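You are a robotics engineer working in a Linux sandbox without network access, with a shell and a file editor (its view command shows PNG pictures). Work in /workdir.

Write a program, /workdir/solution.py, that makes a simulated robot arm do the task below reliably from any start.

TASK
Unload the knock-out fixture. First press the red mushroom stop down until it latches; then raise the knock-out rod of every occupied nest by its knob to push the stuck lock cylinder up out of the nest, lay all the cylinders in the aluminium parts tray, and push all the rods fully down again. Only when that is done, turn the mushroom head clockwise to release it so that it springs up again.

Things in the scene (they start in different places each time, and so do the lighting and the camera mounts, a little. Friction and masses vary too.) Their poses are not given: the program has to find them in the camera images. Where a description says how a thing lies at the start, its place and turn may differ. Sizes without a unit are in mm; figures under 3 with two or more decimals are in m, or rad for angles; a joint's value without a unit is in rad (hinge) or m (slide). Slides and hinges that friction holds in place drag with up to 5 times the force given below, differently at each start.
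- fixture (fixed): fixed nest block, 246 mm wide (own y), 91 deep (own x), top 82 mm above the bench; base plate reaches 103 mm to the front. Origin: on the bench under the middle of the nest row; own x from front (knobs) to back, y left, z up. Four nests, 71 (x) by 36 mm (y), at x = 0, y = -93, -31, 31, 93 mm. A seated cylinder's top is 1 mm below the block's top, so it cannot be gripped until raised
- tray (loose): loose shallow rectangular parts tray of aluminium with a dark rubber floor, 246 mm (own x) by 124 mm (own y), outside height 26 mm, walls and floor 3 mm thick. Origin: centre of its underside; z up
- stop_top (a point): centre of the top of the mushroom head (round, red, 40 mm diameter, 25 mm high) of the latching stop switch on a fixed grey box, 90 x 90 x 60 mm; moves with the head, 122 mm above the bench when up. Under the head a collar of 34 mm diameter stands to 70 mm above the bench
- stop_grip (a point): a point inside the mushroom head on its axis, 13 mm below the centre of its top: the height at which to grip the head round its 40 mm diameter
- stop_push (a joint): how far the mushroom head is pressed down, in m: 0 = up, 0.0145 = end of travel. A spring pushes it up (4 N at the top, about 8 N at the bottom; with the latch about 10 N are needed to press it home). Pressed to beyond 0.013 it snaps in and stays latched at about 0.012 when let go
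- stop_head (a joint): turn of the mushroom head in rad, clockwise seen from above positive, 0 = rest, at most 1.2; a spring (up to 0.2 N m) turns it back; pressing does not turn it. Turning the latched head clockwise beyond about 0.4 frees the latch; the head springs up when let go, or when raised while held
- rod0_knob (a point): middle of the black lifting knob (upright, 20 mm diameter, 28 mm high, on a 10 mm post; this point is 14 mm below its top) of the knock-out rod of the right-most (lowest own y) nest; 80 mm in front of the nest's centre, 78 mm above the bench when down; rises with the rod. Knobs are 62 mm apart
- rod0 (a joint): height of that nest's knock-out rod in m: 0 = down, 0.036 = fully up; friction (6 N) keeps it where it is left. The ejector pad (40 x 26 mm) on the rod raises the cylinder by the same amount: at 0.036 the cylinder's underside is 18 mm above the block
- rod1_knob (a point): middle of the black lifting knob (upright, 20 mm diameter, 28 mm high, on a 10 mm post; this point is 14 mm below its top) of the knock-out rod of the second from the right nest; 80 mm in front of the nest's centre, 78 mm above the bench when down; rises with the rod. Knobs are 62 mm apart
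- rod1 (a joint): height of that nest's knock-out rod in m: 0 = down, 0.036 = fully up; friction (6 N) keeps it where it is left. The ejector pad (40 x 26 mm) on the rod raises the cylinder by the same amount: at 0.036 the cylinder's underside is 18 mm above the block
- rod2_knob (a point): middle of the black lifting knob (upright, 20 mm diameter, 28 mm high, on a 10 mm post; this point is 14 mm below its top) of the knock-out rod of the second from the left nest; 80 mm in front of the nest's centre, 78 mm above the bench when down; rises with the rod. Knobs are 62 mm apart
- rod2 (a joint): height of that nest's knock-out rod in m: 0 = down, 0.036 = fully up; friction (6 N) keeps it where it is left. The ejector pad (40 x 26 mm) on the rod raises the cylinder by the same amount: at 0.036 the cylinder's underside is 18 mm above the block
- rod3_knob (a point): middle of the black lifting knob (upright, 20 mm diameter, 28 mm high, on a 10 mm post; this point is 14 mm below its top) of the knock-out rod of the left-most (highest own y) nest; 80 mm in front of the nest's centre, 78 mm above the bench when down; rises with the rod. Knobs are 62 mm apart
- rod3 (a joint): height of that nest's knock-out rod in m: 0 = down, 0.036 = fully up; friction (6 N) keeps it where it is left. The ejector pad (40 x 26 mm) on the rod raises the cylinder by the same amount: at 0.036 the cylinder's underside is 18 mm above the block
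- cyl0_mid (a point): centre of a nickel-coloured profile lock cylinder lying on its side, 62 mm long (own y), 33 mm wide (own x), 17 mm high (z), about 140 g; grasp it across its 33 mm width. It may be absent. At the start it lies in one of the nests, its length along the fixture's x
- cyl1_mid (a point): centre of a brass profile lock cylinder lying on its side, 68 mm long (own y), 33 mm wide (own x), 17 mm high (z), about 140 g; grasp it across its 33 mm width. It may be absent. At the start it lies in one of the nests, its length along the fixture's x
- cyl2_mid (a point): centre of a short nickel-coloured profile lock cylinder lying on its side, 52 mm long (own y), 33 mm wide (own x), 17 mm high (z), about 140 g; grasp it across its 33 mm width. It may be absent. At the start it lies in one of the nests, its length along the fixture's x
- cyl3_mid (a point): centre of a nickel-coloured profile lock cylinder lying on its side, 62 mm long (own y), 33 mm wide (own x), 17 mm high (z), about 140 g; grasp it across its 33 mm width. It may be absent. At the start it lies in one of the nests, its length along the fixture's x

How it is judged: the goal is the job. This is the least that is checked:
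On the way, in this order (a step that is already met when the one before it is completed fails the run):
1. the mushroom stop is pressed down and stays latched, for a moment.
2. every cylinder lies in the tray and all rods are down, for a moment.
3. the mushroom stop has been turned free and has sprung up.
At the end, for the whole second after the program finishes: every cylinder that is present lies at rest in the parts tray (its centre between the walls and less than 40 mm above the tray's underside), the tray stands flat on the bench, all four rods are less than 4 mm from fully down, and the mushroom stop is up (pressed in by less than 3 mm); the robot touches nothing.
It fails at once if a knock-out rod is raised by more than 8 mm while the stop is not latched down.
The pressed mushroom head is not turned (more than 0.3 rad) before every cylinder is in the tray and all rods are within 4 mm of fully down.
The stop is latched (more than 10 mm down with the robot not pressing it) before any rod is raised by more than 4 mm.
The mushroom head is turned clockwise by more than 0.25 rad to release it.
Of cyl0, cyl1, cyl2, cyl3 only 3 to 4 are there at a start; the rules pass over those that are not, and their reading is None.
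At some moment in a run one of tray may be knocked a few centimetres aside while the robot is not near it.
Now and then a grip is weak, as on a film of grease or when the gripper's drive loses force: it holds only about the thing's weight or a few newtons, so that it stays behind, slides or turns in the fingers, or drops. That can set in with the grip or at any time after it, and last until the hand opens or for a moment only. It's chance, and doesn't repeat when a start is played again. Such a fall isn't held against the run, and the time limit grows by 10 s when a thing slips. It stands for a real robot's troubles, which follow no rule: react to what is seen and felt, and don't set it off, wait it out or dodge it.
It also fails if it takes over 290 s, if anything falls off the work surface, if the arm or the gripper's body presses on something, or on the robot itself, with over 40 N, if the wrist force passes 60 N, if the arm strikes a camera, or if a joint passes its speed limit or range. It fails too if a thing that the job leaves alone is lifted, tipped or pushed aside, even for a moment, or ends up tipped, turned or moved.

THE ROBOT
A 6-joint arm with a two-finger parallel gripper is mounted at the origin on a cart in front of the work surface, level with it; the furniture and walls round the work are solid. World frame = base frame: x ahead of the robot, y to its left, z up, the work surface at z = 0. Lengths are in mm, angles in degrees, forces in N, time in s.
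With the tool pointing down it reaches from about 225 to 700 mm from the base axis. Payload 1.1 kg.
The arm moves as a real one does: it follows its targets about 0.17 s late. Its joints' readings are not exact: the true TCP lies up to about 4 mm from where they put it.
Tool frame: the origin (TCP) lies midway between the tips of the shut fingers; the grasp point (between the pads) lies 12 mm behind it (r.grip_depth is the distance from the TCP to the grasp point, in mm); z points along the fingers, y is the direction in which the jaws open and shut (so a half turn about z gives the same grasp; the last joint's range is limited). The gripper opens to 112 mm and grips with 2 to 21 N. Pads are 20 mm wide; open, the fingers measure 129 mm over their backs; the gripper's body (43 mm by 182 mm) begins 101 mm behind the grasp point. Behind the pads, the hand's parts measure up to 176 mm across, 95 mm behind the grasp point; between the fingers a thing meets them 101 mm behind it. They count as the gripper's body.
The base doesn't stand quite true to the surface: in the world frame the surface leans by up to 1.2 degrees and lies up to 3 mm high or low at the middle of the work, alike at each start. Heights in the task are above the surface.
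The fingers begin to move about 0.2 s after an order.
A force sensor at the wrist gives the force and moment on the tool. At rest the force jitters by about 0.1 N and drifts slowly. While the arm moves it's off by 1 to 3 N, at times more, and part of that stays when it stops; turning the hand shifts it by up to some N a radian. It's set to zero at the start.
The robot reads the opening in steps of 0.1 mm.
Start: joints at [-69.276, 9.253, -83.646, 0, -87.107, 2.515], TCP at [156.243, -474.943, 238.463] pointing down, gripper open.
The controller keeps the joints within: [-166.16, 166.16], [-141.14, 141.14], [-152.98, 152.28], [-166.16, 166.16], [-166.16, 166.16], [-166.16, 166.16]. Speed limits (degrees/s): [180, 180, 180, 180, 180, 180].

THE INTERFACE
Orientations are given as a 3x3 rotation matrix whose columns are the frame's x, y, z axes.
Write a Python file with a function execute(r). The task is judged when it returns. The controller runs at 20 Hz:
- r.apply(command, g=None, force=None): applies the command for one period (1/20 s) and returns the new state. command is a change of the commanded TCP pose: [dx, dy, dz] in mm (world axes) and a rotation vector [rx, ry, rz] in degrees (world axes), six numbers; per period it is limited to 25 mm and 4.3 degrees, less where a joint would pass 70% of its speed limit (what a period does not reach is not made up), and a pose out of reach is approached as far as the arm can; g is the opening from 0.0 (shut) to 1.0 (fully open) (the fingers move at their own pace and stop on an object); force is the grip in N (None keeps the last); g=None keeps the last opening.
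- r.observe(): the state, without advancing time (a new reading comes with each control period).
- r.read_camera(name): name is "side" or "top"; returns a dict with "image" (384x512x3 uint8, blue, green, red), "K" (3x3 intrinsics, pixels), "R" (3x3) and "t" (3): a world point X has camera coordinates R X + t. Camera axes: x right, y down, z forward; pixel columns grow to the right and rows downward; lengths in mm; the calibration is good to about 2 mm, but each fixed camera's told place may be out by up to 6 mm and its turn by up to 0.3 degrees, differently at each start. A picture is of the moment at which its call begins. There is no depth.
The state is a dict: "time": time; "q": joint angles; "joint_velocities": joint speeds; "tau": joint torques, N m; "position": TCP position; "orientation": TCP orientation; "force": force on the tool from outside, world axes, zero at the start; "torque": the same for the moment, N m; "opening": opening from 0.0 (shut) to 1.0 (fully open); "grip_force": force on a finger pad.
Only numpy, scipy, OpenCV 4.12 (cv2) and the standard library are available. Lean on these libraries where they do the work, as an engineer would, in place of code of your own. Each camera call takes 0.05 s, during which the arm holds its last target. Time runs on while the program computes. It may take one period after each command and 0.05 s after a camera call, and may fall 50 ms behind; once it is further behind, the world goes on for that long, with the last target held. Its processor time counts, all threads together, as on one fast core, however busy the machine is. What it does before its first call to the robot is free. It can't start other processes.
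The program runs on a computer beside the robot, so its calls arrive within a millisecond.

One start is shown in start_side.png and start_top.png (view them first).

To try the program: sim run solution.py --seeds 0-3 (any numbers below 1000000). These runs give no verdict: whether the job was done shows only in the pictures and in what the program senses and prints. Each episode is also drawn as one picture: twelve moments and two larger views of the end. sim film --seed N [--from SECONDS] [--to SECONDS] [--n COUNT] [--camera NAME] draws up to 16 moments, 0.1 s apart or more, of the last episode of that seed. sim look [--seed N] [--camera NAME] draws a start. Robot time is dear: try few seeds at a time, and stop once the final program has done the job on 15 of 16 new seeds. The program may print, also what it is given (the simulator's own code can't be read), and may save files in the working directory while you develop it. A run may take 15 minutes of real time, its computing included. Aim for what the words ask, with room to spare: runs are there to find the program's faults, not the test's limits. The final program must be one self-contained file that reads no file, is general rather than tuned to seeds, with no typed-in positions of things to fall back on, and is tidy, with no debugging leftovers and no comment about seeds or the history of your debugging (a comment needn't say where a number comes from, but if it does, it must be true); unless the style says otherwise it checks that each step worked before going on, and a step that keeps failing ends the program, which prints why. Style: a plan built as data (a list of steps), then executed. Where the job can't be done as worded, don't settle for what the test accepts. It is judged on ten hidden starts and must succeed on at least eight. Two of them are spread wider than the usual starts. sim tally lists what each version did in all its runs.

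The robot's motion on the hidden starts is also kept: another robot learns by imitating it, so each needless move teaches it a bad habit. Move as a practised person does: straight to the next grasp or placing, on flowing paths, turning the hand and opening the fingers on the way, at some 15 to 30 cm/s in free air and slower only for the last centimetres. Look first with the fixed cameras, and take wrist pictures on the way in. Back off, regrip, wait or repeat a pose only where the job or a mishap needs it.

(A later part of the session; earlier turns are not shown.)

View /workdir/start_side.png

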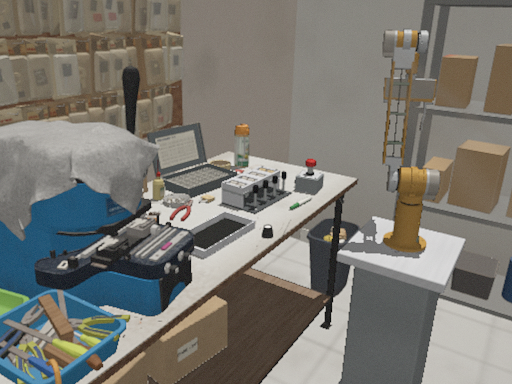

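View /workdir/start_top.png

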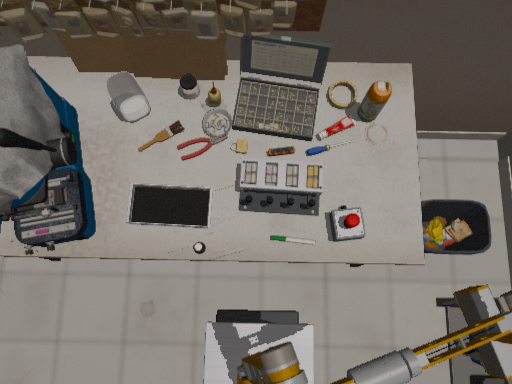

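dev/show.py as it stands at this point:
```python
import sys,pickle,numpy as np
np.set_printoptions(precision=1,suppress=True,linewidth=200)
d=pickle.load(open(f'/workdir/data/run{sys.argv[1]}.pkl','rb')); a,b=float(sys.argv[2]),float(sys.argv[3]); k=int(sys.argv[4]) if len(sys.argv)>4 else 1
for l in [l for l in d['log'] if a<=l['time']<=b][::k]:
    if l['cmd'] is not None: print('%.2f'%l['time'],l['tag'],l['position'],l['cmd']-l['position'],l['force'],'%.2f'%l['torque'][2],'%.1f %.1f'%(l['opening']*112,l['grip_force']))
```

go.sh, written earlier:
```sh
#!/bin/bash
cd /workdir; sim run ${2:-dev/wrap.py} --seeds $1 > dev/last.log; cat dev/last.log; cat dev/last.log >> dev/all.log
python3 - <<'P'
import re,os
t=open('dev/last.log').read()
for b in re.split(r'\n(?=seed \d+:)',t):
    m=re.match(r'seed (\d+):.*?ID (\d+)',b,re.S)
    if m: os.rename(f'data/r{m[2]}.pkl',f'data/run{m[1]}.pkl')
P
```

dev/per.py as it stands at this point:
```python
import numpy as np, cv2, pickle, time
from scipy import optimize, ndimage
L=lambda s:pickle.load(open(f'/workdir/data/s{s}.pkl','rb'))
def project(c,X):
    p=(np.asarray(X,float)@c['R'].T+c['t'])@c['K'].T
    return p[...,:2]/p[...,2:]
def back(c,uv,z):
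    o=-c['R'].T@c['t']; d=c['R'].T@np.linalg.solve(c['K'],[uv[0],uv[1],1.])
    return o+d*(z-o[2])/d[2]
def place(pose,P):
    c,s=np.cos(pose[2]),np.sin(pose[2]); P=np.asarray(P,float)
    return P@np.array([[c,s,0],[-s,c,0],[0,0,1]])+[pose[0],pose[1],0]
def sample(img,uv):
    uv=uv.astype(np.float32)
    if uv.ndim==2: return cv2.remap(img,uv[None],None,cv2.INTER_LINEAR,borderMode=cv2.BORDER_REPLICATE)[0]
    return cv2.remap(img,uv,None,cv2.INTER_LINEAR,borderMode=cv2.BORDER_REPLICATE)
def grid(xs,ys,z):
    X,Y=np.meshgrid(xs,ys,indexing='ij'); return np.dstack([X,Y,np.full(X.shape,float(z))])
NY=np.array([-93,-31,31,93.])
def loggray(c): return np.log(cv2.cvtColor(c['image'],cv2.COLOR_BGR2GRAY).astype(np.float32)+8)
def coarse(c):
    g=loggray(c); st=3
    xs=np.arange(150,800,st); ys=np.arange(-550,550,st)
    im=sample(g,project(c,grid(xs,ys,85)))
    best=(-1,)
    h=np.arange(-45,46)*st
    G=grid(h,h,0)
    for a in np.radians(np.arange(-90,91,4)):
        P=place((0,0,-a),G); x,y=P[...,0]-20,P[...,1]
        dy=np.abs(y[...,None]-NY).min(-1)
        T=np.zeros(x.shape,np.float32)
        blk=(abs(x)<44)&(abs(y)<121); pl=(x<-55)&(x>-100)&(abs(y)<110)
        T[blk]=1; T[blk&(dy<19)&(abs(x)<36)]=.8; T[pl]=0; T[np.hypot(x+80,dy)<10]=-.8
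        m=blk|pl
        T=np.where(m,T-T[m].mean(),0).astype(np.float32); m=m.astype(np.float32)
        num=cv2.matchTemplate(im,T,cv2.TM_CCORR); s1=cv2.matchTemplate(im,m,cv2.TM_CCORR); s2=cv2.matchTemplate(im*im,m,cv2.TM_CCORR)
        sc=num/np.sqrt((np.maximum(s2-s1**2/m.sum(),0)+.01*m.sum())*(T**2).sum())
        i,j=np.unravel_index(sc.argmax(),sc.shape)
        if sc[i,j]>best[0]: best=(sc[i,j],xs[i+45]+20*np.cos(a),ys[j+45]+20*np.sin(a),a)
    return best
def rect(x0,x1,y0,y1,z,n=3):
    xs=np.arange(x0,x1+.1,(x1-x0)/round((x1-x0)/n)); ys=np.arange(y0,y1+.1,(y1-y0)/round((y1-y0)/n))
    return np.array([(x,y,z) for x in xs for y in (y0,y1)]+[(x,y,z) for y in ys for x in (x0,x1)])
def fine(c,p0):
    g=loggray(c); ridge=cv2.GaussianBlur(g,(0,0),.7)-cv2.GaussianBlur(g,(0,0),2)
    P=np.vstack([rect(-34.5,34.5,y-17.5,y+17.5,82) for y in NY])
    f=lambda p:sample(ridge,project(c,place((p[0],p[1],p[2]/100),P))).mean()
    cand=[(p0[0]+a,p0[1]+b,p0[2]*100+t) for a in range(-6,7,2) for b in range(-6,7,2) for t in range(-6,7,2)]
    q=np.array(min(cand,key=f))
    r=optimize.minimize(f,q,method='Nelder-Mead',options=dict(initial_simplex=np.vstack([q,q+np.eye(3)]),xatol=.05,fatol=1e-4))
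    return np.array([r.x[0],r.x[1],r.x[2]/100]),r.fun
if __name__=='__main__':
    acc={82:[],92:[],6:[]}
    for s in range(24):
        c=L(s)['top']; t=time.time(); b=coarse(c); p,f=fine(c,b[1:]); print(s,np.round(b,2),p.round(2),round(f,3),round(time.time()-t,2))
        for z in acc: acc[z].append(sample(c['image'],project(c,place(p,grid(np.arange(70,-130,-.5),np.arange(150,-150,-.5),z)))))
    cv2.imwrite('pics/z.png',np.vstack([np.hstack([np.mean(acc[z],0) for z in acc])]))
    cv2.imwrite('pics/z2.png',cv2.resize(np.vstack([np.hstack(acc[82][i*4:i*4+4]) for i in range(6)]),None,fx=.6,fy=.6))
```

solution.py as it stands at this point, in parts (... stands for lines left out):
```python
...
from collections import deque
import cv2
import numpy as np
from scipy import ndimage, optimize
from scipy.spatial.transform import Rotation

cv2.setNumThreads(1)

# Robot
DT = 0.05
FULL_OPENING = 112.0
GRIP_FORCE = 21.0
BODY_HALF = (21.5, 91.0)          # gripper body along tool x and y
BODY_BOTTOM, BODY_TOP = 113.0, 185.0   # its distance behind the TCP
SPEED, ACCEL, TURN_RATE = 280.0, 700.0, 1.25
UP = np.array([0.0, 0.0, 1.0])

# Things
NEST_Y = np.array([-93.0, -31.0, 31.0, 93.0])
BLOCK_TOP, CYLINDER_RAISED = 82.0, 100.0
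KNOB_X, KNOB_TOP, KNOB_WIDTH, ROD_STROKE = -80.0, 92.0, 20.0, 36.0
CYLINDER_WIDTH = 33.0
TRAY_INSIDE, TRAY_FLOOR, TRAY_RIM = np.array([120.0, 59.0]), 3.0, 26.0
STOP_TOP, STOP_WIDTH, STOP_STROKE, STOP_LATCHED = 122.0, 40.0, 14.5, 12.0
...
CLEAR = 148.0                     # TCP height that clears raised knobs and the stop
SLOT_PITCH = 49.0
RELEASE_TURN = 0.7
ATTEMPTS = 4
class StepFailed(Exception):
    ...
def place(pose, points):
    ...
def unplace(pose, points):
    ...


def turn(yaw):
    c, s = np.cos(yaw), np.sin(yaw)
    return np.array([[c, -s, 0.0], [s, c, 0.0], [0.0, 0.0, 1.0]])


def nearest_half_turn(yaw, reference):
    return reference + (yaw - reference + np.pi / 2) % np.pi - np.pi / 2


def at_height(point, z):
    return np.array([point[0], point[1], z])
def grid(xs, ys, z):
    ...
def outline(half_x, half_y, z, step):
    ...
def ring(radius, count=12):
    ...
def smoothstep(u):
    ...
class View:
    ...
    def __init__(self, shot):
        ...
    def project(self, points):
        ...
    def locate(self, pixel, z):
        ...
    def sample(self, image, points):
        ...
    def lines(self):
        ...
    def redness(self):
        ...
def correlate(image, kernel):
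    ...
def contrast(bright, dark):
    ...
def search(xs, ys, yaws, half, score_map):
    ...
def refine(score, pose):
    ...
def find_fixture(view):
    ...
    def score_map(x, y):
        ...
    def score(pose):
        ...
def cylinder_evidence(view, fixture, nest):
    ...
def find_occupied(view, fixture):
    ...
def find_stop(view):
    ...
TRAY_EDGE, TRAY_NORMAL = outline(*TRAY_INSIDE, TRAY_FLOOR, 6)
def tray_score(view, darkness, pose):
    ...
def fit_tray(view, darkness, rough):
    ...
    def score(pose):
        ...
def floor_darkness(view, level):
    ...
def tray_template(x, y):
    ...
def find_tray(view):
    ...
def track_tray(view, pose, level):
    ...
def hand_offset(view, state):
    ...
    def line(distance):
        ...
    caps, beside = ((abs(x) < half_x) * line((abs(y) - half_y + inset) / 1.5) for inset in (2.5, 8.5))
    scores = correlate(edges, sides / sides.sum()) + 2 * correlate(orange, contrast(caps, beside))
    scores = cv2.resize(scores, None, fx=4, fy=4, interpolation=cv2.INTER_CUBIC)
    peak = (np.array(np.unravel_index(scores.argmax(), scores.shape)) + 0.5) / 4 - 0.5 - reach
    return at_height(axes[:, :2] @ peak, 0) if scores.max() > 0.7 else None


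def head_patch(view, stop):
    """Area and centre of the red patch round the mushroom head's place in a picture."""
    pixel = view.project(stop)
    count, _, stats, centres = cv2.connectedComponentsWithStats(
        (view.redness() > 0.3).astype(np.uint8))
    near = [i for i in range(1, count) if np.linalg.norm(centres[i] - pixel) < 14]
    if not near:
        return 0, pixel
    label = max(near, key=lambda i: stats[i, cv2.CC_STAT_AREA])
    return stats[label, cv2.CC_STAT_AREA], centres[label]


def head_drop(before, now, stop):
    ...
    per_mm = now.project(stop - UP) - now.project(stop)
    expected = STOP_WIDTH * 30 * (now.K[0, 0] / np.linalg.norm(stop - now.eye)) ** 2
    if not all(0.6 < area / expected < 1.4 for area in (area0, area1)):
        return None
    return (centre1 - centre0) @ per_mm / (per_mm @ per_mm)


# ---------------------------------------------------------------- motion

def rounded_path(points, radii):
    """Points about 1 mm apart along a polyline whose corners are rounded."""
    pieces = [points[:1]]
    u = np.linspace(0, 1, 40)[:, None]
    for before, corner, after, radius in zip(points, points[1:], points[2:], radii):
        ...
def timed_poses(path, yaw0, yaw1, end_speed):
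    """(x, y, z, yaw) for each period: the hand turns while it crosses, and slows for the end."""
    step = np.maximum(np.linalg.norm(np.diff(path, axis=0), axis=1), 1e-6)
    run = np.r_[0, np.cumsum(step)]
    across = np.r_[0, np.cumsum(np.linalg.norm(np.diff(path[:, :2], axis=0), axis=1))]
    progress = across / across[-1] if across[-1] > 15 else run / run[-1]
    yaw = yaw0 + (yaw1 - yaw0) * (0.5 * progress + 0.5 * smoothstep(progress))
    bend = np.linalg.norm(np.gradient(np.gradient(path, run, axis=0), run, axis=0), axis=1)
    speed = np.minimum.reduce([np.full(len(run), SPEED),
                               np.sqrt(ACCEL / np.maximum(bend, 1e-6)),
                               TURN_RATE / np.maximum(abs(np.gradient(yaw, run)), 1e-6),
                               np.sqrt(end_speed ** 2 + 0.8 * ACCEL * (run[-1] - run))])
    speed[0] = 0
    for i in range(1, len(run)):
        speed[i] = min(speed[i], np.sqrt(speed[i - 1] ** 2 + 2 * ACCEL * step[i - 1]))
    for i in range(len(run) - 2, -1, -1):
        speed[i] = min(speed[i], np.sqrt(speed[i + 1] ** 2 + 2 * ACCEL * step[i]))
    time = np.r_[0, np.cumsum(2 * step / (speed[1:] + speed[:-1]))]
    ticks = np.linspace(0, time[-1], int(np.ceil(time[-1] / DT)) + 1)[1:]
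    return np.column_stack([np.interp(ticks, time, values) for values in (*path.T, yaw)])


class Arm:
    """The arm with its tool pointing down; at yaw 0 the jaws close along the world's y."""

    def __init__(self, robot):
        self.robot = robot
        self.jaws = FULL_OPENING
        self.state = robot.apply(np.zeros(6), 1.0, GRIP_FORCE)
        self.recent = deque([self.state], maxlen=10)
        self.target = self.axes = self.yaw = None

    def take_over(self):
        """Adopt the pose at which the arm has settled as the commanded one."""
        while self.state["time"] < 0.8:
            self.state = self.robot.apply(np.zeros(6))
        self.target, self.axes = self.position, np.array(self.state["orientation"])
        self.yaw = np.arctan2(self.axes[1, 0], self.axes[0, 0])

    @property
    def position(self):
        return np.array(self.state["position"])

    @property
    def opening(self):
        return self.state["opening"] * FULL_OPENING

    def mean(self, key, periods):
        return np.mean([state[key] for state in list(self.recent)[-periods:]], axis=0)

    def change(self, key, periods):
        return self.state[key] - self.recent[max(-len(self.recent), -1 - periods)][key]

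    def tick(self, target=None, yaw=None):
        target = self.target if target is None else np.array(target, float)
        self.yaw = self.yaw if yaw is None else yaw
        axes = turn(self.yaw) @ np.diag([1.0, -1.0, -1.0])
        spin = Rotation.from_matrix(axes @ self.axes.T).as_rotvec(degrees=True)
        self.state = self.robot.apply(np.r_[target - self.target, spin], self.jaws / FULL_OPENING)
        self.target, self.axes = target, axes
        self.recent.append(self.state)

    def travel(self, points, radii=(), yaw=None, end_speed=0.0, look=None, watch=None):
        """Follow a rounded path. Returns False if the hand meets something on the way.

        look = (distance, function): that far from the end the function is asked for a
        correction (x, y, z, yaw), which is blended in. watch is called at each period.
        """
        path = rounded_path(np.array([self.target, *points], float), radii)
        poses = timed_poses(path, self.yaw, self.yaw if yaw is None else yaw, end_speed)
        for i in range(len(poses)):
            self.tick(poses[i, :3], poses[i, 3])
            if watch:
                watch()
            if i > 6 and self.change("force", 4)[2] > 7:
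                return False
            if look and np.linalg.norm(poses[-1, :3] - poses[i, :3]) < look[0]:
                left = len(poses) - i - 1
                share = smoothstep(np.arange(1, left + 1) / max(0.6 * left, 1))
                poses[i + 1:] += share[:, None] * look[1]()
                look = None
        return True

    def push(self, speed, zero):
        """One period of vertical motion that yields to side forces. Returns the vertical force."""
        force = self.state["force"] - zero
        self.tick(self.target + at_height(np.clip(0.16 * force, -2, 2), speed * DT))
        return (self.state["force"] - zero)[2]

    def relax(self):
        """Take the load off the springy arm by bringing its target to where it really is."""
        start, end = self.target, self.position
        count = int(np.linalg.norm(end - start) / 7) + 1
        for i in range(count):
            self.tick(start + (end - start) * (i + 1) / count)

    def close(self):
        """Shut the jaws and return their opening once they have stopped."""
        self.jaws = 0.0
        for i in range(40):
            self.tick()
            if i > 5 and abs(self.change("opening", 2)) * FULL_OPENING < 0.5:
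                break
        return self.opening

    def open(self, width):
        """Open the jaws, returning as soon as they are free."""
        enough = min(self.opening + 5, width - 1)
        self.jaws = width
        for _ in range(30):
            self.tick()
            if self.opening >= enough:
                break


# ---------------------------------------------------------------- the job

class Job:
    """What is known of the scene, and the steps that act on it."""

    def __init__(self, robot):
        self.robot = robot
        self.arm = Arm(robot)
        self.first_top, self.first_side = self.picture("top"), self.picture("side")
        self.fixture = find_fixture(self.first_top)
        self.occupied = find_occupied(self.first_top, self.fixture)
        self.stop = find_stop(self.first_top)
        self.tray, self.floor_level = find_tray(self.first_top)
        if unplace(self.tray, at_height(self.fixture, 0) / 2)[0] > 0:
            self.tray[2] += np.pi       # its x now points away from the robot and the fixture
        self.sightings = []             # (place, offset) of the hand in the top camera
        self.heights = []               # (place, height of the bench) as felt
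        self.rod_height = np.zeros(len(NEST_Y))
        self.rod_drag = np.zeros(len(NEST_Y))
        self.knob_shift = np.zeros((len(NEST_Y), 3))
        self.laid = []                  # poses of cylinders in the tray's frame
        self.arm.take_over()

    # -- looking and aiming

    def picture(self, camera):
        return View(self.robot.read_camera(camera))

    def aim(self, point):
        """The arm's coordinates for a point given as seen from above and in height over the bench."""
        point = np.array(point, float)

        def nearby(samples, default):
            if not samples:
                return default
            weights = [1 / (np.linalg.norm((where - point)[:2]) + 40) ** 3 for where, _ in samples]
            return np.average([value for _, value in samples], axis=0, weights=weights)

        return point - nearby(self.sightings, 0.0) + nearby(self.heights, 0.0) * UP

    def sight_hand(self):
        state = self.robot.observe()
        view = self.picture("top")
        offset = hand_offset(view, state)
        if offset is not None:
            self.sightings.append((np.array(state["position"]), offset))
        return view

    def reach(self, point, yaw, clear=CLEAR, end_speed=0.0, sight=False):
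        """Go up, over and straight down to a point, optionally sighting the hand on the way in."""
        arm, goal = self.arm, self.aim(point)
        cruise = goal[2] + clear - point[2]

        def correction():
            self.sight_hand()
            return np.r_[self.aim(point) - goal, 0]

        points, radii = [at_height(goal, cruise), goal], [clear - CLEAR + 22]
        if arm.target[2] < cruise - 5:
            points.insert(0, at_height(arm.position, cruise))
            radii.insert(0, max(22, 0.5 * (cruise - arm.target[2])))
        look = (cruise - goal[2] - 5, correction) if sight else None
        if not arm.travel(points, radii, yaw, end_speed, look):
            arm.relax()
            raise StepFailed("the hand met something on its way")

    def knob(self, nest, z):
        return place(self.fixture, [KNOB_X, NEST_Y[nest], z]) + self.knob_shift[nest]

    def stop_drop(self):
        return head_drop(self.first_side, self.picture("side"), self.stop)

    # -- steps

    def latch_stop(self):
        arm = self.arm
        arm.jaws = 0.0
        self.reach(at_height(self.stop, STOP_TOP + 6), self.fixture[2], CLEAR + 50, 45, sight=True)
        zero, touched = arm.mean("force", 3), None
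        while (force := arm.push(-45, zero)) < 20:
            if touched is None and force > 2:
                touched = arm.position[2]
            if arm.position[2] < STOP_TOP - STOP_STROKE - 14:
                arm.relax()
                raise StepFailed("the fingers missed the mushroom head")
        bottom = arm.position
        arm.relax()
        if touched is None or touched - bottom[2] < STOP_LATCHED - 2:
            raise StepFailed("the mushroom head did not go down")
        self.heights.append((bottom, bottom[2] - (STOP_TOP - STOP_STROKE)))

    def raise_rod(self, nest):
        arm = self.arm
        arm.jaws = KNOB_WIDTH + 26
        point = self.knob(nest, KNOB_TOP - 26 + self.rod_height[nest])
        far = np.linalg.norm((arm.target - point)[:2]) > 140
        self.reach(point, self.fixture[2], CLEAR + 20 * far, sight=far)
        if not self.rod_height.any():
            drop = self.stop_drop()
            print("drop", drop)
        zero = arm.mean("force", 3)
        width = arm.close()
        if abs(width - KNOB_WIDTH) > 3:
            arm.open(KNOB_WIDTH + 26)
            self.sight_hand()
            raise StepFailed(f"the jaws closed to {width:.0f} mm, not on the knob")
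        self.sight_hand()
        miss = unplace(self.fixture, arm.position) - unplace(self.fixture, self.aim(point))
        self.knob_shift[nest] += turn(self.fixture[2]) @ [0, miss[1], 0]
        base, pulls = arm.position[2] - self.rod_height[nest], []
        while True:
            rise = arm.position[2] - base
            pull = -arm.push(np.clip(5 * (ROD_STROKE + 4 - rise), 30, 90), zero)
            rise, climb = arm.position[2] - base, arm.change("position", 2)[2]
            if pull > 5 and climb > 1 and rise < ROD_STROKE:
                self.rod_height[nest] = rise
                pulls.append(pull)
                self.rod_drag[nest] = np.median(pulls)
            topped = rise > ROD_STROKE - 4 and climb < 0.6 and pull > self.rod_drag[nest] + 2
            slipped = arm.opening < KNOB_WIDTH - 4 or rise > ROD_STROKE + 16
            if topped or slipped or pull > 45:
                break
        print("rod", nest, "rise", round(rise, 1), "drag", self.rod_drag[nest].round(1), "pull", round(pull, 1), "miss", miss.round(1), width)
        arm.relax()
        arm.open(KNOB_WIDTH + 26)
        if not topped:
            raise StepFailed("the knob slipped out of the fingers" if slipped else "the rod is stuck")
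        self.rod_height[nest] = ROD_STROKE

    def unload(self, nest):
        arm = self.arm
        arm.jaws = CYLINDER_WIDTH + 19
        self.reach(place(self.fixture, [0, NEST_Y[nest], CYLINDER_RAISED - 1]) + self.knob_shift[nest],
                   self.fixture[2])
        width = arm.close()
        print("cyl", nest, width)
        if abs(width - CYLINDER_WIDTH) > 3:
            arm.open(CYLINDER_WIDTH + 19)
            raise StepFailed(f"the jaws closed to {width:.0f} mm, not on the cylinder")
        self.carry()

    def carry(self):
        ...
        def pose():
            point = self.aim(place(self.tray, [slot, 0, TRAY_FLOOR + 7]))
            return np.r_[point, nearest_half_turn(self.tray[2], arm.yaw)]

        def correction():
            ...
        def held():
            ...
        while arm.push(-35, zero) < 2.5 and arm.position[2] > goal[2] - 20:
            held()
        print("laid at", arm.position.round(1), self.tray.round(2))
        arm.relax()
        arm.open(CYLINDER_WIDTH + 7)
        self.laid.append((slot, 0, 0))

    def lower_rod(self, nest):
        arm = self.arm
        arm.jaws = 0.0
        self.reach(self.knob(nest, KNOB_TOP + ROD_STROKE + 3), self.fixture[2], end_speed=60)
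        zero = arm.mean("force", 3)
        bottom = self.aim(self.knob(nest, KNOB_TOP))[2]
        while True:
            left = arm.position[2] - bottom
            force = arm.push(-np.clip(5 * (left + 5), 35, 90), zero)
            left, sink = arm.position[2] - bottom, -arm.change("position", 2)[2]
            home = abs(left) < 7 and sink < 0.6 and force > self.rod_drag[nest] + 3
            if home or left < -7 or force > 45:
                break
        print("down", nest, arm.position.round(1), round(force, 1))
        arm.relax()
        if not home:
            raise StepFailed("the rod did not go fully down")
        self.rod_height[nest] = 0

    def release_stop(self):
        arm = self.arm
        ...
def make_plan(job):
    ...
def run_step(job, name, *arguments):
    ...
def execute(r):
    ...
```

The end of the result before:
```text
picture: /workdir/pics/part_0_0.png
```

```bash
cd /workdir; python3 dev/show.py 1 49.9 52.2; python3 dev/show.py 1 4.6 6.6; python3 - <<'E'
import pickle
d=pickle.load(open('data/run1.pkl','rb'))
for l in d['log'][:14]: print(l['time'],l['position'])
E
```

```text
49.94 release_stop/close [408.5 396.7  84.2] [ 1.9  0.1 -0.5] [1.1 4.  0.5] 0.07 59.7 0.0
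49.99 release_stop/close [408.4 396.8  84.1] [ 2.  -0.  -0.4] [1.1 4.  0.3] 0.07 53.5 0.0
50.04 release_stop/close [408.3 396.9  84.1] [ 2.2 -0.1 -0.4] [1.  4.1 0.4] 0.06 46.9 0.0
50.09 release_stop/close [407.6 399.7  84. ] [ 2.8 -3.  -0.4] [ 2.9  8.1 -0.9] 0.07 40.3 2.0
50.14 release_stop/close [407.3 400.5  84. ] [ 3.1 -3.7 -0.4] [ 4.7  6.4 -1.1] 0.07 38.9 21.0
50.19 release_stop/close [407.5 400.2  84. ] [ 2.9 -3.4 -0.3] [ 2.1  8.4 -0.1] 0.07 38.9 21.0
50.24 release_stop/close [407.3 400.4  84. ] [ 3.2 -3.7 -0.3] [ 5.   6.3 -1.2] 0.07 38.9 21.0
50.29 release_stop [407.4 400.3  84. ] [ 3.2 -3.6 -0.4] [ 3.3  8.2 -0.9] 0.08 38.9 21.0
50.34 release_stop [407.3 400.3  84. ] [ 3.2 -3.5 -0.4] [ 4.6  7.8 -1.3] 0.08 38.9 21.0
50.39 release_stop [407.3 400.3  84.1] [ 3.3 -3.3 -0.4] [ 4.6  8.4 -0.8] 0.14 38.9 21.0
50.44 release_stop [407.2 400.4  84. ] [ 3.5 -3.3 -0.4] [ 4.5  7.8 -0.8] 0.13 38.9 21.0
50.49 release_stop [407.2 400.6  84. ] [ 3.6 -3.3 -0.4] [ 5.   8.1 -0.2] 0.14 38.9 21.0
50.54 release_stop [407.1 400.8  84. ] [ 3.8 -3.4 -0.3] [ 5.4  7.9 -0.7] 0.17 38.9 21.0
50.59 release_stop [407.1 401.1  84. ] [ 4.1 -3.5 -0.3] [ 5.4  7.9 -0.8] 0.20 38.9 21.0
50.64 release_stop [407.1 401.5  84. ] [ 4.3 -3.8 -0.3] [ 4.6  8.6 -0.9] 0.25 38.9 21.0
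50.69 release_stop [407.2 401.9  84.7] [ 4.4 -4.  -1. ] [4.  8.3 5.1] 0.19 38.9 21.0
50.74 release_stop [407.3 402.4  85.2] [ 4.3 -4.3 -1.6] [3.3 6.9 3.8] 0.20 38.9 21.0
50.79 release_stop [407.4 402.9  86.6] [ 4.1 -4.8 -3. ] [1.4 6.6 6.6] 0.22 38.9 21.0
50.84 release_stop [407.5 403.3  86.9] [ 3.6 -5.2 -3.2] [1.4 6.6 5.4] 0.22 38.9 21.0
50.89 release_stop [407.6 403.7  87.2] [ 3.1 -5.7 -3.5] [2.1 7.4 6.5] 0.22 38.9 21.0
50.94 release_stop [407.6 404.   87.3] [ 2.8 -6.  -3.6] [2.6 7.8 5.9] 0.23 38.9 21.0
50.99 release_stop [407.7 404.3  87.3] [ 2.4 -6.2 -3.7] [1.9 7.6 6.2] 0.23 38.9 21.0
51.04 release_stop/travel [407.8 404.6  87.3] [ 2.4 -6.4 -2.7] [2.4 7.3 5.7] 0.23 38.9 21.0
51.09 release_stop/travel [407.9 404.7  87.4] [ 2.3 -6.6 -0.3] [3.3 7.9 5.3] 0.23 38.9 21.0
51.14 release_stop/travel [407.9 404.8  87.8] [ 2.3 -6.7  2.4] [2.5 7.2 4.7] 0.22 38.9 21.0
51.19 release_stop/travel [407.9 404.9  88.7] [ 2.3 -6.7  3.9] [3.1 7.7 4.4] 0.23 38.9 21.0
51.24 release_stop/travel [407.9 404.9  90.4] [ 2.3 -6.8  3.9] [2.9 7.7 3.7] 0.22 38.9 21.0
51.29 release_stop/travel [407.9 404.9  92.2] [ 2.3 -6.8  2.9] [3.3 8.3 3.7] 0.22 38.9 21.0
51.34 release_stop/travel [407.8 404.9  93.8] [ 2.3 -6.8  1.8] [3.2 7.8 3.6] 0.22 38.9 21.0
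51.39 release_stop/open [407.8 404.9  95.1] [ 2.4 -6.8  0.6] [3.4 7.8 3.2] 0.22 38.9 21.0
51.44 release_stop/open [407.8 404.9  95.7] [ 2.4 -6.8 -0. ] [3.5 8.4 2.3] 0.23 38.9 21.0
51.49 release_stop/open [407.7 404.9  95.7] [ 2.4 -6.8 -0.1] [4.2 8.6 0.6] 0.23 38.9 21.0
51.54 release_stop/open [407.7 404.9  95.7] [ 2.4 -6.8 -0.1] [4.4 8.8 0.4] 0.23 38.9 21.0
51.59 release_stop/open [405.7 404.4  95.8] [ 4.4 -6.2 -0.1] [0.7 8.5 3.1] 0.14 41.9 2.6
51.64 release_stop/open [404.  402.8  95.4] [ 6.2 -4.6  0.3] [-0.1  4.7  1.6] 0.10 47.4 1.0
51.69 release_stop/travel [404.1 399.7  94.3] [ 6.1 -1.5  2.3] [ 1.8  1.9 -0.8] 0.05 53.6 0.0
51.74 release_stop/travel [404.7 397.1  94. ] [5.5 1.  4.8] [1.2 2.3 0.1] 0.04 60.2 0.0
51.79 release_stop/travel [406.2 395.4  94. ] [4.  2.7 8.7] [2.3 1.7 0.1] 0.05 65.2 0.0
51.84 release_stop/travel [406.8 396.3  94.5] [ 3.4  1.8 13.7] [1.8 2.1 0.5] 0.03 67.0 0.0
51.89 release_stop/travel [406.1 395.6  96.2] [ 4.   2.5 19. ] [ 1.1  2.  -0.3] 0.04 67.7 0.0
51.94 release_stop/travel [405.9 394.9  99.8] [ 4.3  3.2 23.2] [ 1.1  1.9 -1. ] 0.04 67.9 0.0
51.99 release_stop/travel [406.2 395.5 105.4] [ 4.   2.7 24.8] [ 1.1  2.2 -0.2] 0.04 68.0 0.0
52.04 release_stop/travel [407.1 396.2 112.4] [ 3.1  1.9 24.3] [ 1.1  1.8 -0.3] 0.04 68.0 0.0
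52.09 release_stop/travel [407.5 396.8 120. ] [ 2.7  1.3 22.7] [ 0.9  1.9 -0.1] 0.04 68.0 0.0
52.14 release_stop/travel [408.  397.2 127.3] [ 2.2  1.  20.7] [1.4 1.7 0.2] 0.04 68.0 0.0
52.19 release_stop/travel [408.2 397.5 134.2] [ 2.   0.6 18.5] [1.6 2.  0.8] 0.03 68.0 0.0
4.64 latch_stop/reach/travel [399.9 390.7 175.5] [  9.1   4.6 -22. ] [1.6 4.7 0.5] 0.07 0.4 0.0
4.69 latch_stop/reach/travel [402.  392.8 169. ] [  7.8   2.6 -21.4] [ 1.5  3.5 -1. ] 0.07 0.4 0.0
4.74 latch_stop/reach/travel [404.8 394.8 163.6] [  5.4   1.1 -21.2] [2.  4.8 0.3] 0.08 0.4 0.0
4.79 latch_stop/reach/travel [406.9 395.5 157.9] [  3.4   0.9 -20.2] [1.  4.4 0.5] 0.07 0.4 0.0
4.84 latch_stop/reach/travel [408.6 395.2 151.9] [  1.8   1.4 -18.1] [2.  4.1 0.1] 0.07 0.4 0.0
4.89 latch_stop/reach/travel [408.8 395.7 146.2] [  1.5   1.  -15.6] [ 1.1  4.4 -0.3] 0.07 0.4 0.0
4.94 latch_stop/reach/travel [408.7 396.2 141.1] [  1.6   0.5 -13.1] [1.4 4.2 0. ] 0.07 0.4 0.0
4.99 latch_stop/push [408.9 396.2 136.8] [  1.5   0.5 -11. ] [0.8 4.  0.3] 0.07 0.4 0.0
5.04 latch_stop/push [409.2 395.9 133.1] [ 1.   0.8 -9.6] [0.9 4.5 0.1] 0.07 0.4 0.0
5.09 latch_stop/push [409.1 396.1 130. ] [ 1.1  0.7 -8.8] [0.8 4.6 0.2] 0.08 0.4 0.0
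5.14 latch_stop/push [408.9 396.2 127.3] [ 1.2  0.5 -8.3] [1.5 4.3 0.5] 0.08 0.4 0.0
5.19 latch_stop/push [408.8 396.3 124.8] [ 1.3  0.5 -8.1] [1.3 4.2 0.7] 0.07 0.4 0.0
5.24 latch_stop/push [408.6 396.5 122.4] [ 1.5  0.3 -7.9] [ 1.1  5.  -0.3] 0.07 0.4 0.0
5.29 latch_stop/push [408.4 396.6 120.3] [ 1.5  0.3 -8.1] [1.  3.9 2.3] 0.07 0.4 1.5
5.34 latch_stop/push [408.4 396.6 119.5] [ 1.5  0.3 -9.5] [1.1 3.9 3.8] 0.06 0.4 1.7
5.39 latch_stop/push [408.4 396.6 118.4] [  1.4   0.2 -10.7] [0.7 3.5 7. ] 0.07 0.4 3.6
5.44 latch_stop/push [408.6 396.7 118.1] [  1.1  -0.  -12.6] [-0.5  2.4 10.9] 0.07 0.4 5.3
5.49 latch_stop/push [408.7 396.8 117.4] [  0.7  -0.4 -14.2] [-1.5  1.7 13.5] 0.06 0.4 7.0
5.54 latch_stop/push [408.8 396.8 116.7] [  0.1  -0.8 -15.7] [-1.9  1.3 15.4] 0.06 0.4 7.6
5.59 latch_stop/push [409.  396.9 115.4] [ -0.6  -1.3 -16.7] [-1.1  2.7 12.1] 0.06 0.4 5.9
5.64 latch_stop/push [409.4 397.1 113.1] [ -1.4  -1.8 -16.6] [ 0.4  3.7 11.3] 0.06 0.4 4.9
5.69 latch_stop/push [409.4 397.2 111.8] [ -1.7  -2.  -17.5] [0.  3.6 9.3] 0.06 0.4 3.2
5.74 latch_stop/push [409.1 396.9 106.4] [ -1.6  -1.8 -14.4] [1.1 4.1 6. ] 0.07 0.4 3.6
5.79 latch_stop/push [409.1 396.9 105.8] [ -1.6  -1.8 -16.1] [-0.8  2.3 15.3] 0.07 0.4 8.4
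5.84 latch_stop/push [409.4 397.1 105.8] [ -2.3  -2.3 -18.3] [-1.5  1.7 19.5] 0.06 0.4 9.8
5.89 latch_stop/push [409.6 397.3 105.7] [ -3.   -2.9 -20.4] [-3.1  0.7 22.1] 0.05 0.4 11.2
5.94 latch_stop/relax [409.7 397.3 105.6] [ -2.   -2.  -13.6] [-3.6  0.2 23.1] 0.07 0.4 11.6
5.99 latch_stop/relax [409.7 397.3 105.6] [-1.  -1.  -6.8] [-4.   0.  23.2] 0.06 0.4 11.7
6.04 latch_stop/relax [409.6 397.3 105.7] [ 0.  0. -0.] [-3.1  0.1 20.6] 0.06 0.4 10.2
6.09 raise_rod/reach/travel [409.4 397.1 106. ] [0.2 0.2 0.6] [-1.2  1.8 12.3] 0.07 0.4 5.9
6.14 raise_rod/reach/travel [409.1 396.9 106.2] [0.5 0.4 2.9] [1.  4.  6.6] 0.07 0.4 3.6
6.19 raise_rod/reach/travel [409.1 396.9 107.4] [0.5 0.4 6. ] [1.  4.3 6.3] 0.08 0.4 3.4
6.24 raise_rod/reach/travel [409.  396.9 108.8] [ 0.6  0.3 10.5] [1.3 4.  3.2] 0.07 0.4 1.2
6.29 raise_rod/reach/travel [407.8 396.3 109.3] [ 1.8  1.  17.7] [ 2.6  3.2 -0.1] 0.08 3.4 0.0
6.34 raise_rod/reach/travel [404.3 396.3 110.7] [ 5.3  0.9 25.6] [ 0.   4.5 -1.5] 0.06 8.8 0.0
6.39 raise_rod/reach/travel [402.6 396.4 114.7] [ 7.1  0.1 30.1] [ 0.4  4.8 -0.9] 0.08 15.0 0.0
6.44 raise_rod/reach/travel [402.5 397.4 121.5] [ 7.5 -2.9 30.1] [ 1.   5.  -0.5] 0.08 21.5 0.0
6.49 raise_rod/reach/travel [404.  398.2 129.6] [ 6.5 -7.  27.5] [ 1.9  4.5 -0.5] 0.06 28.2 0.0
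6.54 raise_rod/reach/travel [404.4 397.1 137.3] [  6.8 -10.4  23.8] [ 1.1  5.2 -0.1] 0.07 34.9 0.0
6.59 raise_rod/reach/travel [404.8 395.3 144.4] [  7.2 -14.4  19.7] [ 1.   4.4 -0. ] 0.06 41.4 0.0
0.05 [ 158.69718676 -475.10624314  238.33936093]
0.3417 [ 158.68549197 -475.12226847  238.35656843]
0.3917 [ 158.66315846 -475.13312999  238.36448038]
0.4417 [ 158.65883474 -475.14001888  238.3767895 ]
0.4917 [ 158.6670594  -475.12541865  238.35476146]
0.5417 [ 158.6481595  -475.13965772  238.36382135]
0.5917 [ 158.67588055 -475.13065393  238.3730646 ]
0.6417 [ 158.65516399 -475.12596682  238.36536667]
0.6917 [ 158.67380267 -475.13527618  238.36627947]
0.7417 [ 158.66708151 -475.1299813   238.36660074]
0.7917 [ 158.66070559 -475.13013789  238.36067521]
0.8417 [ 158.6722767  -475.12809425  238.37047501]
0.8917 [ 158.65910591 -475.14239234  238.36802696]
0.9417 [ 158.63482975 -475.08953776  238.3674348 ]
```

```bash
cd /workdir; python3 - <<'E'
import re
s=open('solution.py').read()
def rep(a,b):
    global s
    assert s.count(a)==1,a
    s=s.replace(a,b)
def between(a,b,new):
    global s
    i=s.index(a); j=s.index(b,i); s=s[:i]+new+s[j:]
rep('''FULL_OPENING = 112.0
''','''START_TCP, START_YAW = (156.243, -474.943, 238.463), np.radians(-69.276 - 2.515)
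FULL_OPENING = 112.0
''')
between('def head_patch','# ---------------------------------------------------------------- motion','''def head_height(view, stop):
    """Apparent height of the mushroom head in a view from the side; None if it is hidden."""
    sideways = np.cross(UP, stop - view.eye)
    sideways /= np.linalg.norm(sideways)
    u, v = np.meshgrid(np.arange(-55.0, 56), np.arange(-55.0, 56))
    red = np.clip(view.sample(view.redness(), stop + u[..., None] * sideways + v[..., None] * UP)
                  / 0.35, 0, 1)
    size = (abs(u / 19) ** 3 + abs(v / 16) ** 3)[30:-30, 30:-30] ** (1 / 3)
    scores = correlate(red, contrast(size < 1, (size > 1) & (size < 1.3)))
    return scores.max(axis=1).argmax() if scores.max() > 0.5 else None


''')
between('        self.state = robot.apply(np.zeros(6), 1.0','    @property','''        self.target, self.yaw = np.array(START_TCP), START_YAW
        self.axes = tool_axes(self.yaw)
        self.state = robot.observe()
        self.recent = deque([self.state], maxlen=10)

''')
rep('axes = turn(self.yaw) @ np.diag([1.0, -1.0, -1.0])','axes = tool_axes(self.yaw)')
rep('def nearest_half_turn','''def tool_axes(yaw):
    return turn(yaw) @ np.diag([1.0, -1.0, -1.0])


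def nearest_half_turn''')
rep('''self.state = self.robot.apply(np.r_[target - self.target, spin], self.jaws / FULL_OPENING)''','''self.state = self.robot.apply(np.r_[target - self.target, spin],
                                      self.jaws / FULL_OPENING, GRIP_FORCE)''')
rep('        self.arm.take_over()\n','')
rep('''    def relax(self):''','''    def slide_rod(self, distance, zero, holding=lambda: True):
        """Move a rod up (or down, if negative) by about this distance, until its end stop is felt.

        Returns whether the stop was felt, and how far the rod was felt to go.
        """
        sign, start, loads, moved = np.sign(distance), self.position[2], [], 0.0
        left, speed = abs(distance), 0.0
        while holding() and left > -12:
            load = -sign * self.push(sign * np.clip(6 * (left - 0.25 * speed), 24, 80), zero)
            left = abs(distance) - sign * (self.position[2] - start)
            speed = sign * self.change("position", 1)[2] / DT
            drag = np.median(loads) if loads else self.rod_drag
            if left < 6 and load > drag + 5 and speed < 20:
                self.rod_drag = drag
                return True, abs(distance) - left
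            if load > 44:
                break
            if load > 3.5 and speed > 12:
                loads.append(load)
                moved += speed * DT
        return False, moved

    def relax(self):''')
rep('''        self.jaws = FULL_OPENING
''','''        self.jaws = FULL_OPENING
        self.rod_drag = 25.0
''')
between('    def reach(','    def knob(','''    def reach(self, point, yaw, jaws, clear=CLEAR, end_speed=0.0, sight=False):
        """Go up, over and straight down to a point, setting the jaws once they are free."""
        arm, goal, start = self.arm, self.aim(point), self.arm.target
        cruise = goal[2] + clear - point[2]

        def correction():
            self.sight_hand()
            return np.r_[self.aim(point) - goal, 0]

        def set_jaws():
            if np.linalg.norm(arm.target - start) > 24 or start[2] > cruise - 10:
                arm.jaws = jaws

        points, radii = [at_height(goal, cruise), goal], [clear - CLEAR + 22]
        if start[2] < cruise - 5:
            points.insert(0, at_height(start, cruise))
            radii.insert(0, max(22, 0.5 * (cruise - start[2])))
        look = (cruise - goal[2] - 5, correction) if sight else None
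        if not arm.travel(points, radii, yaw, end_speed, look, set_jaws):
            arm.relax()
            raise StepFailed("the hand met something on its way")

''')
between('    def stop_drop(','    # -- steps','''    def stop_drop(self):
        """How far the mushroom head is seen to be down; None if the side camera cannot tell."""
        up, now = (head_height(view, self.stop) for view in (self.first_side, self.picture("side")))
        return None if up is None or now is None else up - now

''')
rep('''        arm.jaws = 0.0
        self.reach(at_height(self.stop, STOP_TOP + 6), self.fixture[2], CLEAR + 50, 45, sight=True)''','''        self.reach(at_height(self.stop, STOP_TOP + 6), self.fixture[2], 0, CLEAR + 50, 45, sight=True)''')
rep('''        arm.jaws = KNOB_WIDTH + 26
''','')
rep('self.reach(point, self.fixture[2], CLEAR + 20 * far, sight=far)','self.reach(point, self.fixture[2], KNOB_WIDTH + 26, CLEAR + 20 * far, sight=far)')
between('        base, pulls =','    def unload','''        z0 = arm.position[2]
        topped, moved = arm.slide_rod(ROD_STROKE - self.rod_height[nest], zero,
                                      lambda: arm.opening > KNOB_WIDTH - 4)
        print("rod", nest, "rise", round(arm.position[2] - z0, 1), "drag", round(arm.rod_drag, 1), "miss", miss.round(1), round(width, 1))
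        arm.relax()
        arm.open(KNOB_WIDTH + 26)
        self.rod_height[nest] = ROD_STROKE if topped else min(self.rod_height[nest] + moved, ROD_STROKE - 4)
        if not topped:
            raise StepFailed("the rod did not come fully up")

''')
rep('''        arm.jaws = CYLINDER_WIDTH + 19
''','')
rep('''                   self.fixture[2])
        width = arm.close()
        print("cyl"''','''                   self.fixture[2], CYLINDER_WIDTH + 19)
        width = arm.close()
        print("cyl"''')
rep('nearest_half_turn(self.tray[2], arm.yaw)','nearest_half_turn(self.tray[2] + np.pi / 2, arm.yaw)')
between('    def lower_rod','        width = arm.close()\n        print("stop w','''    def lower_rod(self, nest):
        arm = self.arm
        self.reach(self.knob(nest, KNOB_TOP + ROD_STROKE + 2), self.fixture[2], 0, end_speed=60)
        bottom = self.aim(self.knob(nest, KNOB_TOP))
        home, _ = arm.slide_rod(bottom[2] - arm.position[2], arm.mean("force", 3))
        print("down", nest, arm.position.round(1), round(arm.rod_drag, 1))
        arm.relax()
        if not home:
            raise StepFailed("the rod did not go fully down")
        self.rod_height[nest] = 0

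    def release_stop(self):
        arm = self.arm
        grip_height = STOP_TOP - STOP_LATCHED - 13 - self.robot.grip_depth
        self.reach(at_height(self.stop, grip_height), self.fixture[2], STOP_WIDTH + 28)
''')
rep('        self.rod_drag = np.zeros(len(NEST_Y))\n','')
open('solution.py','w').write(s)
E
python3 - <<'E'
import sys,pickle; sys.path.insert(0,'/workdir')
from solution import *
print([head_height(View(d['side']),find_stop(View(d['top']))) for d in (pickle.load(open(f'/workdir/data/s{s}.pkl','rb')) for s in range(24))])
E
dev/go.sh 2-5
```

```text
[np.int64(14), np.int64(30), np.int64(21), np.int64(29), np.int64(24), np.int64(30), np.int64(29), np.int64(26), np.int64(37), np.int64(14), np.int64(23), np.int64(31), np.int64(26), np.int64(27), np.int64(31), np.int64(24), np.int64(31), np.int64(37), np.int64(25), np.int64(29), np.int64(33), np.int64(22), np.int64(24), np.int64(21)]
seed 2: ran (63.64 s, 0.34 s of it while the program computed)
  peaks (forces smoothed over 0.04 s; joint_speed as a share of its limit): {'wrist_N': 28.37, 'joint_speed': 0.42}
  printed:
    drop 11
    rod 3 rise 36.6 drag 15.8 miss [-1.2  2.1  0.1] 19.5
    rod 2 rise 36.6 drag 15.3 miss [0.  1.5 0.2] 19.5
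    rod 1 rise 36.4 drag 10.3 miss [0.3 1.1 0.2] 19.5
    rod 0 rise 36.5 drag 12.3 miss [0.4 0.3 0.2] 19.5
    cyl 0 31.48845878136201
    laid at [ 381.4 -377.     4.3] [ 4.7179e+02 -3.7236e+02  5.0000e-02]
    cyl 1 31.48845878136201
    laid at [ 430.5 -374.5    5.3] [ 4.7179e+02 -3.7236e+02  5.0000e-02]
    cyl 2 31.48845878136201
    laid at [ 479.5 -371.7    6. ] [ 4.7179e+02 -3.7236e+02  5.0000e-02]
    cyl 3 31.48845878136201
    laid at [ 528.7 -369.4    6.9] [ 4.7179e+02 -3.7236e+02  5.0000e-02]
    down 0 [462.9 -71.6  93. ] 7.6
    down 1 [469.1  -8.4  92.9] 5.6
    down 2 [475.7  53.9  92.7] 10.8
    down 3 [481.5 116.3  92.6] 11.3
    stop width 39.06351254480287 [0.5 1.4 0.2]
    drop -1
    done
    sight [(489.0, 188.0, 6.0, 2.2), (479.0, 115.0, 4.7, 3.4), (474.0, 53.0, 4.7, 2.9), (468.0, -9.0, 4.9, 2.9), (462.0, -71.0, 5.1, 2.4), (397.0, -348.0, 6.1, 0.8)]
    heights [(508.6, 237.2, 0.3)]
    ID 276952
seed 3: ran (13.76 s, 0.26 s of it while the program computed)
  peaks (forces smoothed over 0.04 s; joint_speed as a share of its limit): {'wrist_N': 25.69, 'joint_speed': 0.31}
  printed:
    latch_stop[], attempt 1: the mushroom head did not go down
    latch_stop[], attempt 2: the mushroom head did not go down
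    latch_stop[], attempt 3: the mushroom head did not go down
    latch_stop[], attempt 4: the mushroom head did not go down
    stopped: latch_stop[] failed 4 times
    sight [(379.0, 273.0, 0.7, -1.8), (396.0, 329.0, 0.3, -1.8), (395.0, 330.0, 0.0, -1.7), (395.0, 330.0, 0.0, -1.7)]
    heights []
    ID 046640
seed 4: ran (13.55 s, 0.15 s of it while the program computed)
  peaks (forces smoothed over 0.04 s; joint_speed as a share of its limit): {'wrist_N': 23.39, 'joint_speed': 0.29}
  printed:
    latch_stop[], attempt 1: the mushroom head did not go down
    latch_stop[], attempt 2: the mushroom head did not go down
    latch_stop[], attempt 3: the mushroom head did not go down
    latch_stop[], attempt 4: the mushroom head did not go down
    stopped: latch_stop[] failed 4 times
    sight [(419.0, 247.0, -3.6, 2.0), (443.0, 299.0, -4.4, 1.6), (442.0, 300.0, -4.4, 1.5), (443.0, 300.0, -4.4, 1.5)]
    heights []
    ID 422304
seed 5: ran (51.32 s, 0.27 s of it while the program computed)
  peaks (forces smoothed over 0.04 s; joint_speed as a share of its limit): {'wrist_N': 28.34, 'joint_speed': 0.41}
  printed:
    drop 12
    rod 0 rise 36.6 drag 15.0 miss [-1.   2.5  0.1] 19.5
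    rod 2 rise 36.6 drag 15.0 miss [-1.   3.1  0.2] 19.5
    rod 3 rise 36.5 drag 10.5 miss [-0.1  3.   0.3] 19.5
    cyl 3 31.48845878136201
    laid at [430.7 393.9   4.4] [ 4.8930e+02  3.8745e+02 -1.2000e-01]
    cyl 2 31.48845878136201
    laid at [520.3 377.3   5.1] [ 5.3065e+02  3.7662e+02 -1.3000e-01]
    cyl 0 31.48845878136201
    laid at [569.2 371.1   5.5] [ 5.3065e+02  3.7662e+02 -1.3000e-01]
    down 3 [445.8 229.8  91.7] 5.7
    down 2 [448.2 167.4  91.9] 11.1
    down 0 [452.8  42.9  92.4] 11.2
    stop width 39.06351254480287 [ 0.7 -1.7  0.3]
    drop 2
    done
    sight [(516.0, -420.0, -0.3, 1.6), (464.0, -2.0, -0.4, 1.6), (451.0, 43.0, -1.7, 1.5), (446.0, 167.0, -2.5, 1.5), (444.0, 229.0, -2.4, 1.3), (453.0, 358.0, -1.3, 1.2)]
    heights [(567.6, -416.4, 3.6)]
    ID 297009
seed 2 drawn, picture: /workdir/pics/film_35_2.png
seed 3 drawn, picture: /workdir/pics/film_35_3.png
seed 4 drawn, picture: /workdir/pics/film_35_4.png
seed 5 drawn, picture: /workdir/pics/film_35_5.png
4 run
```

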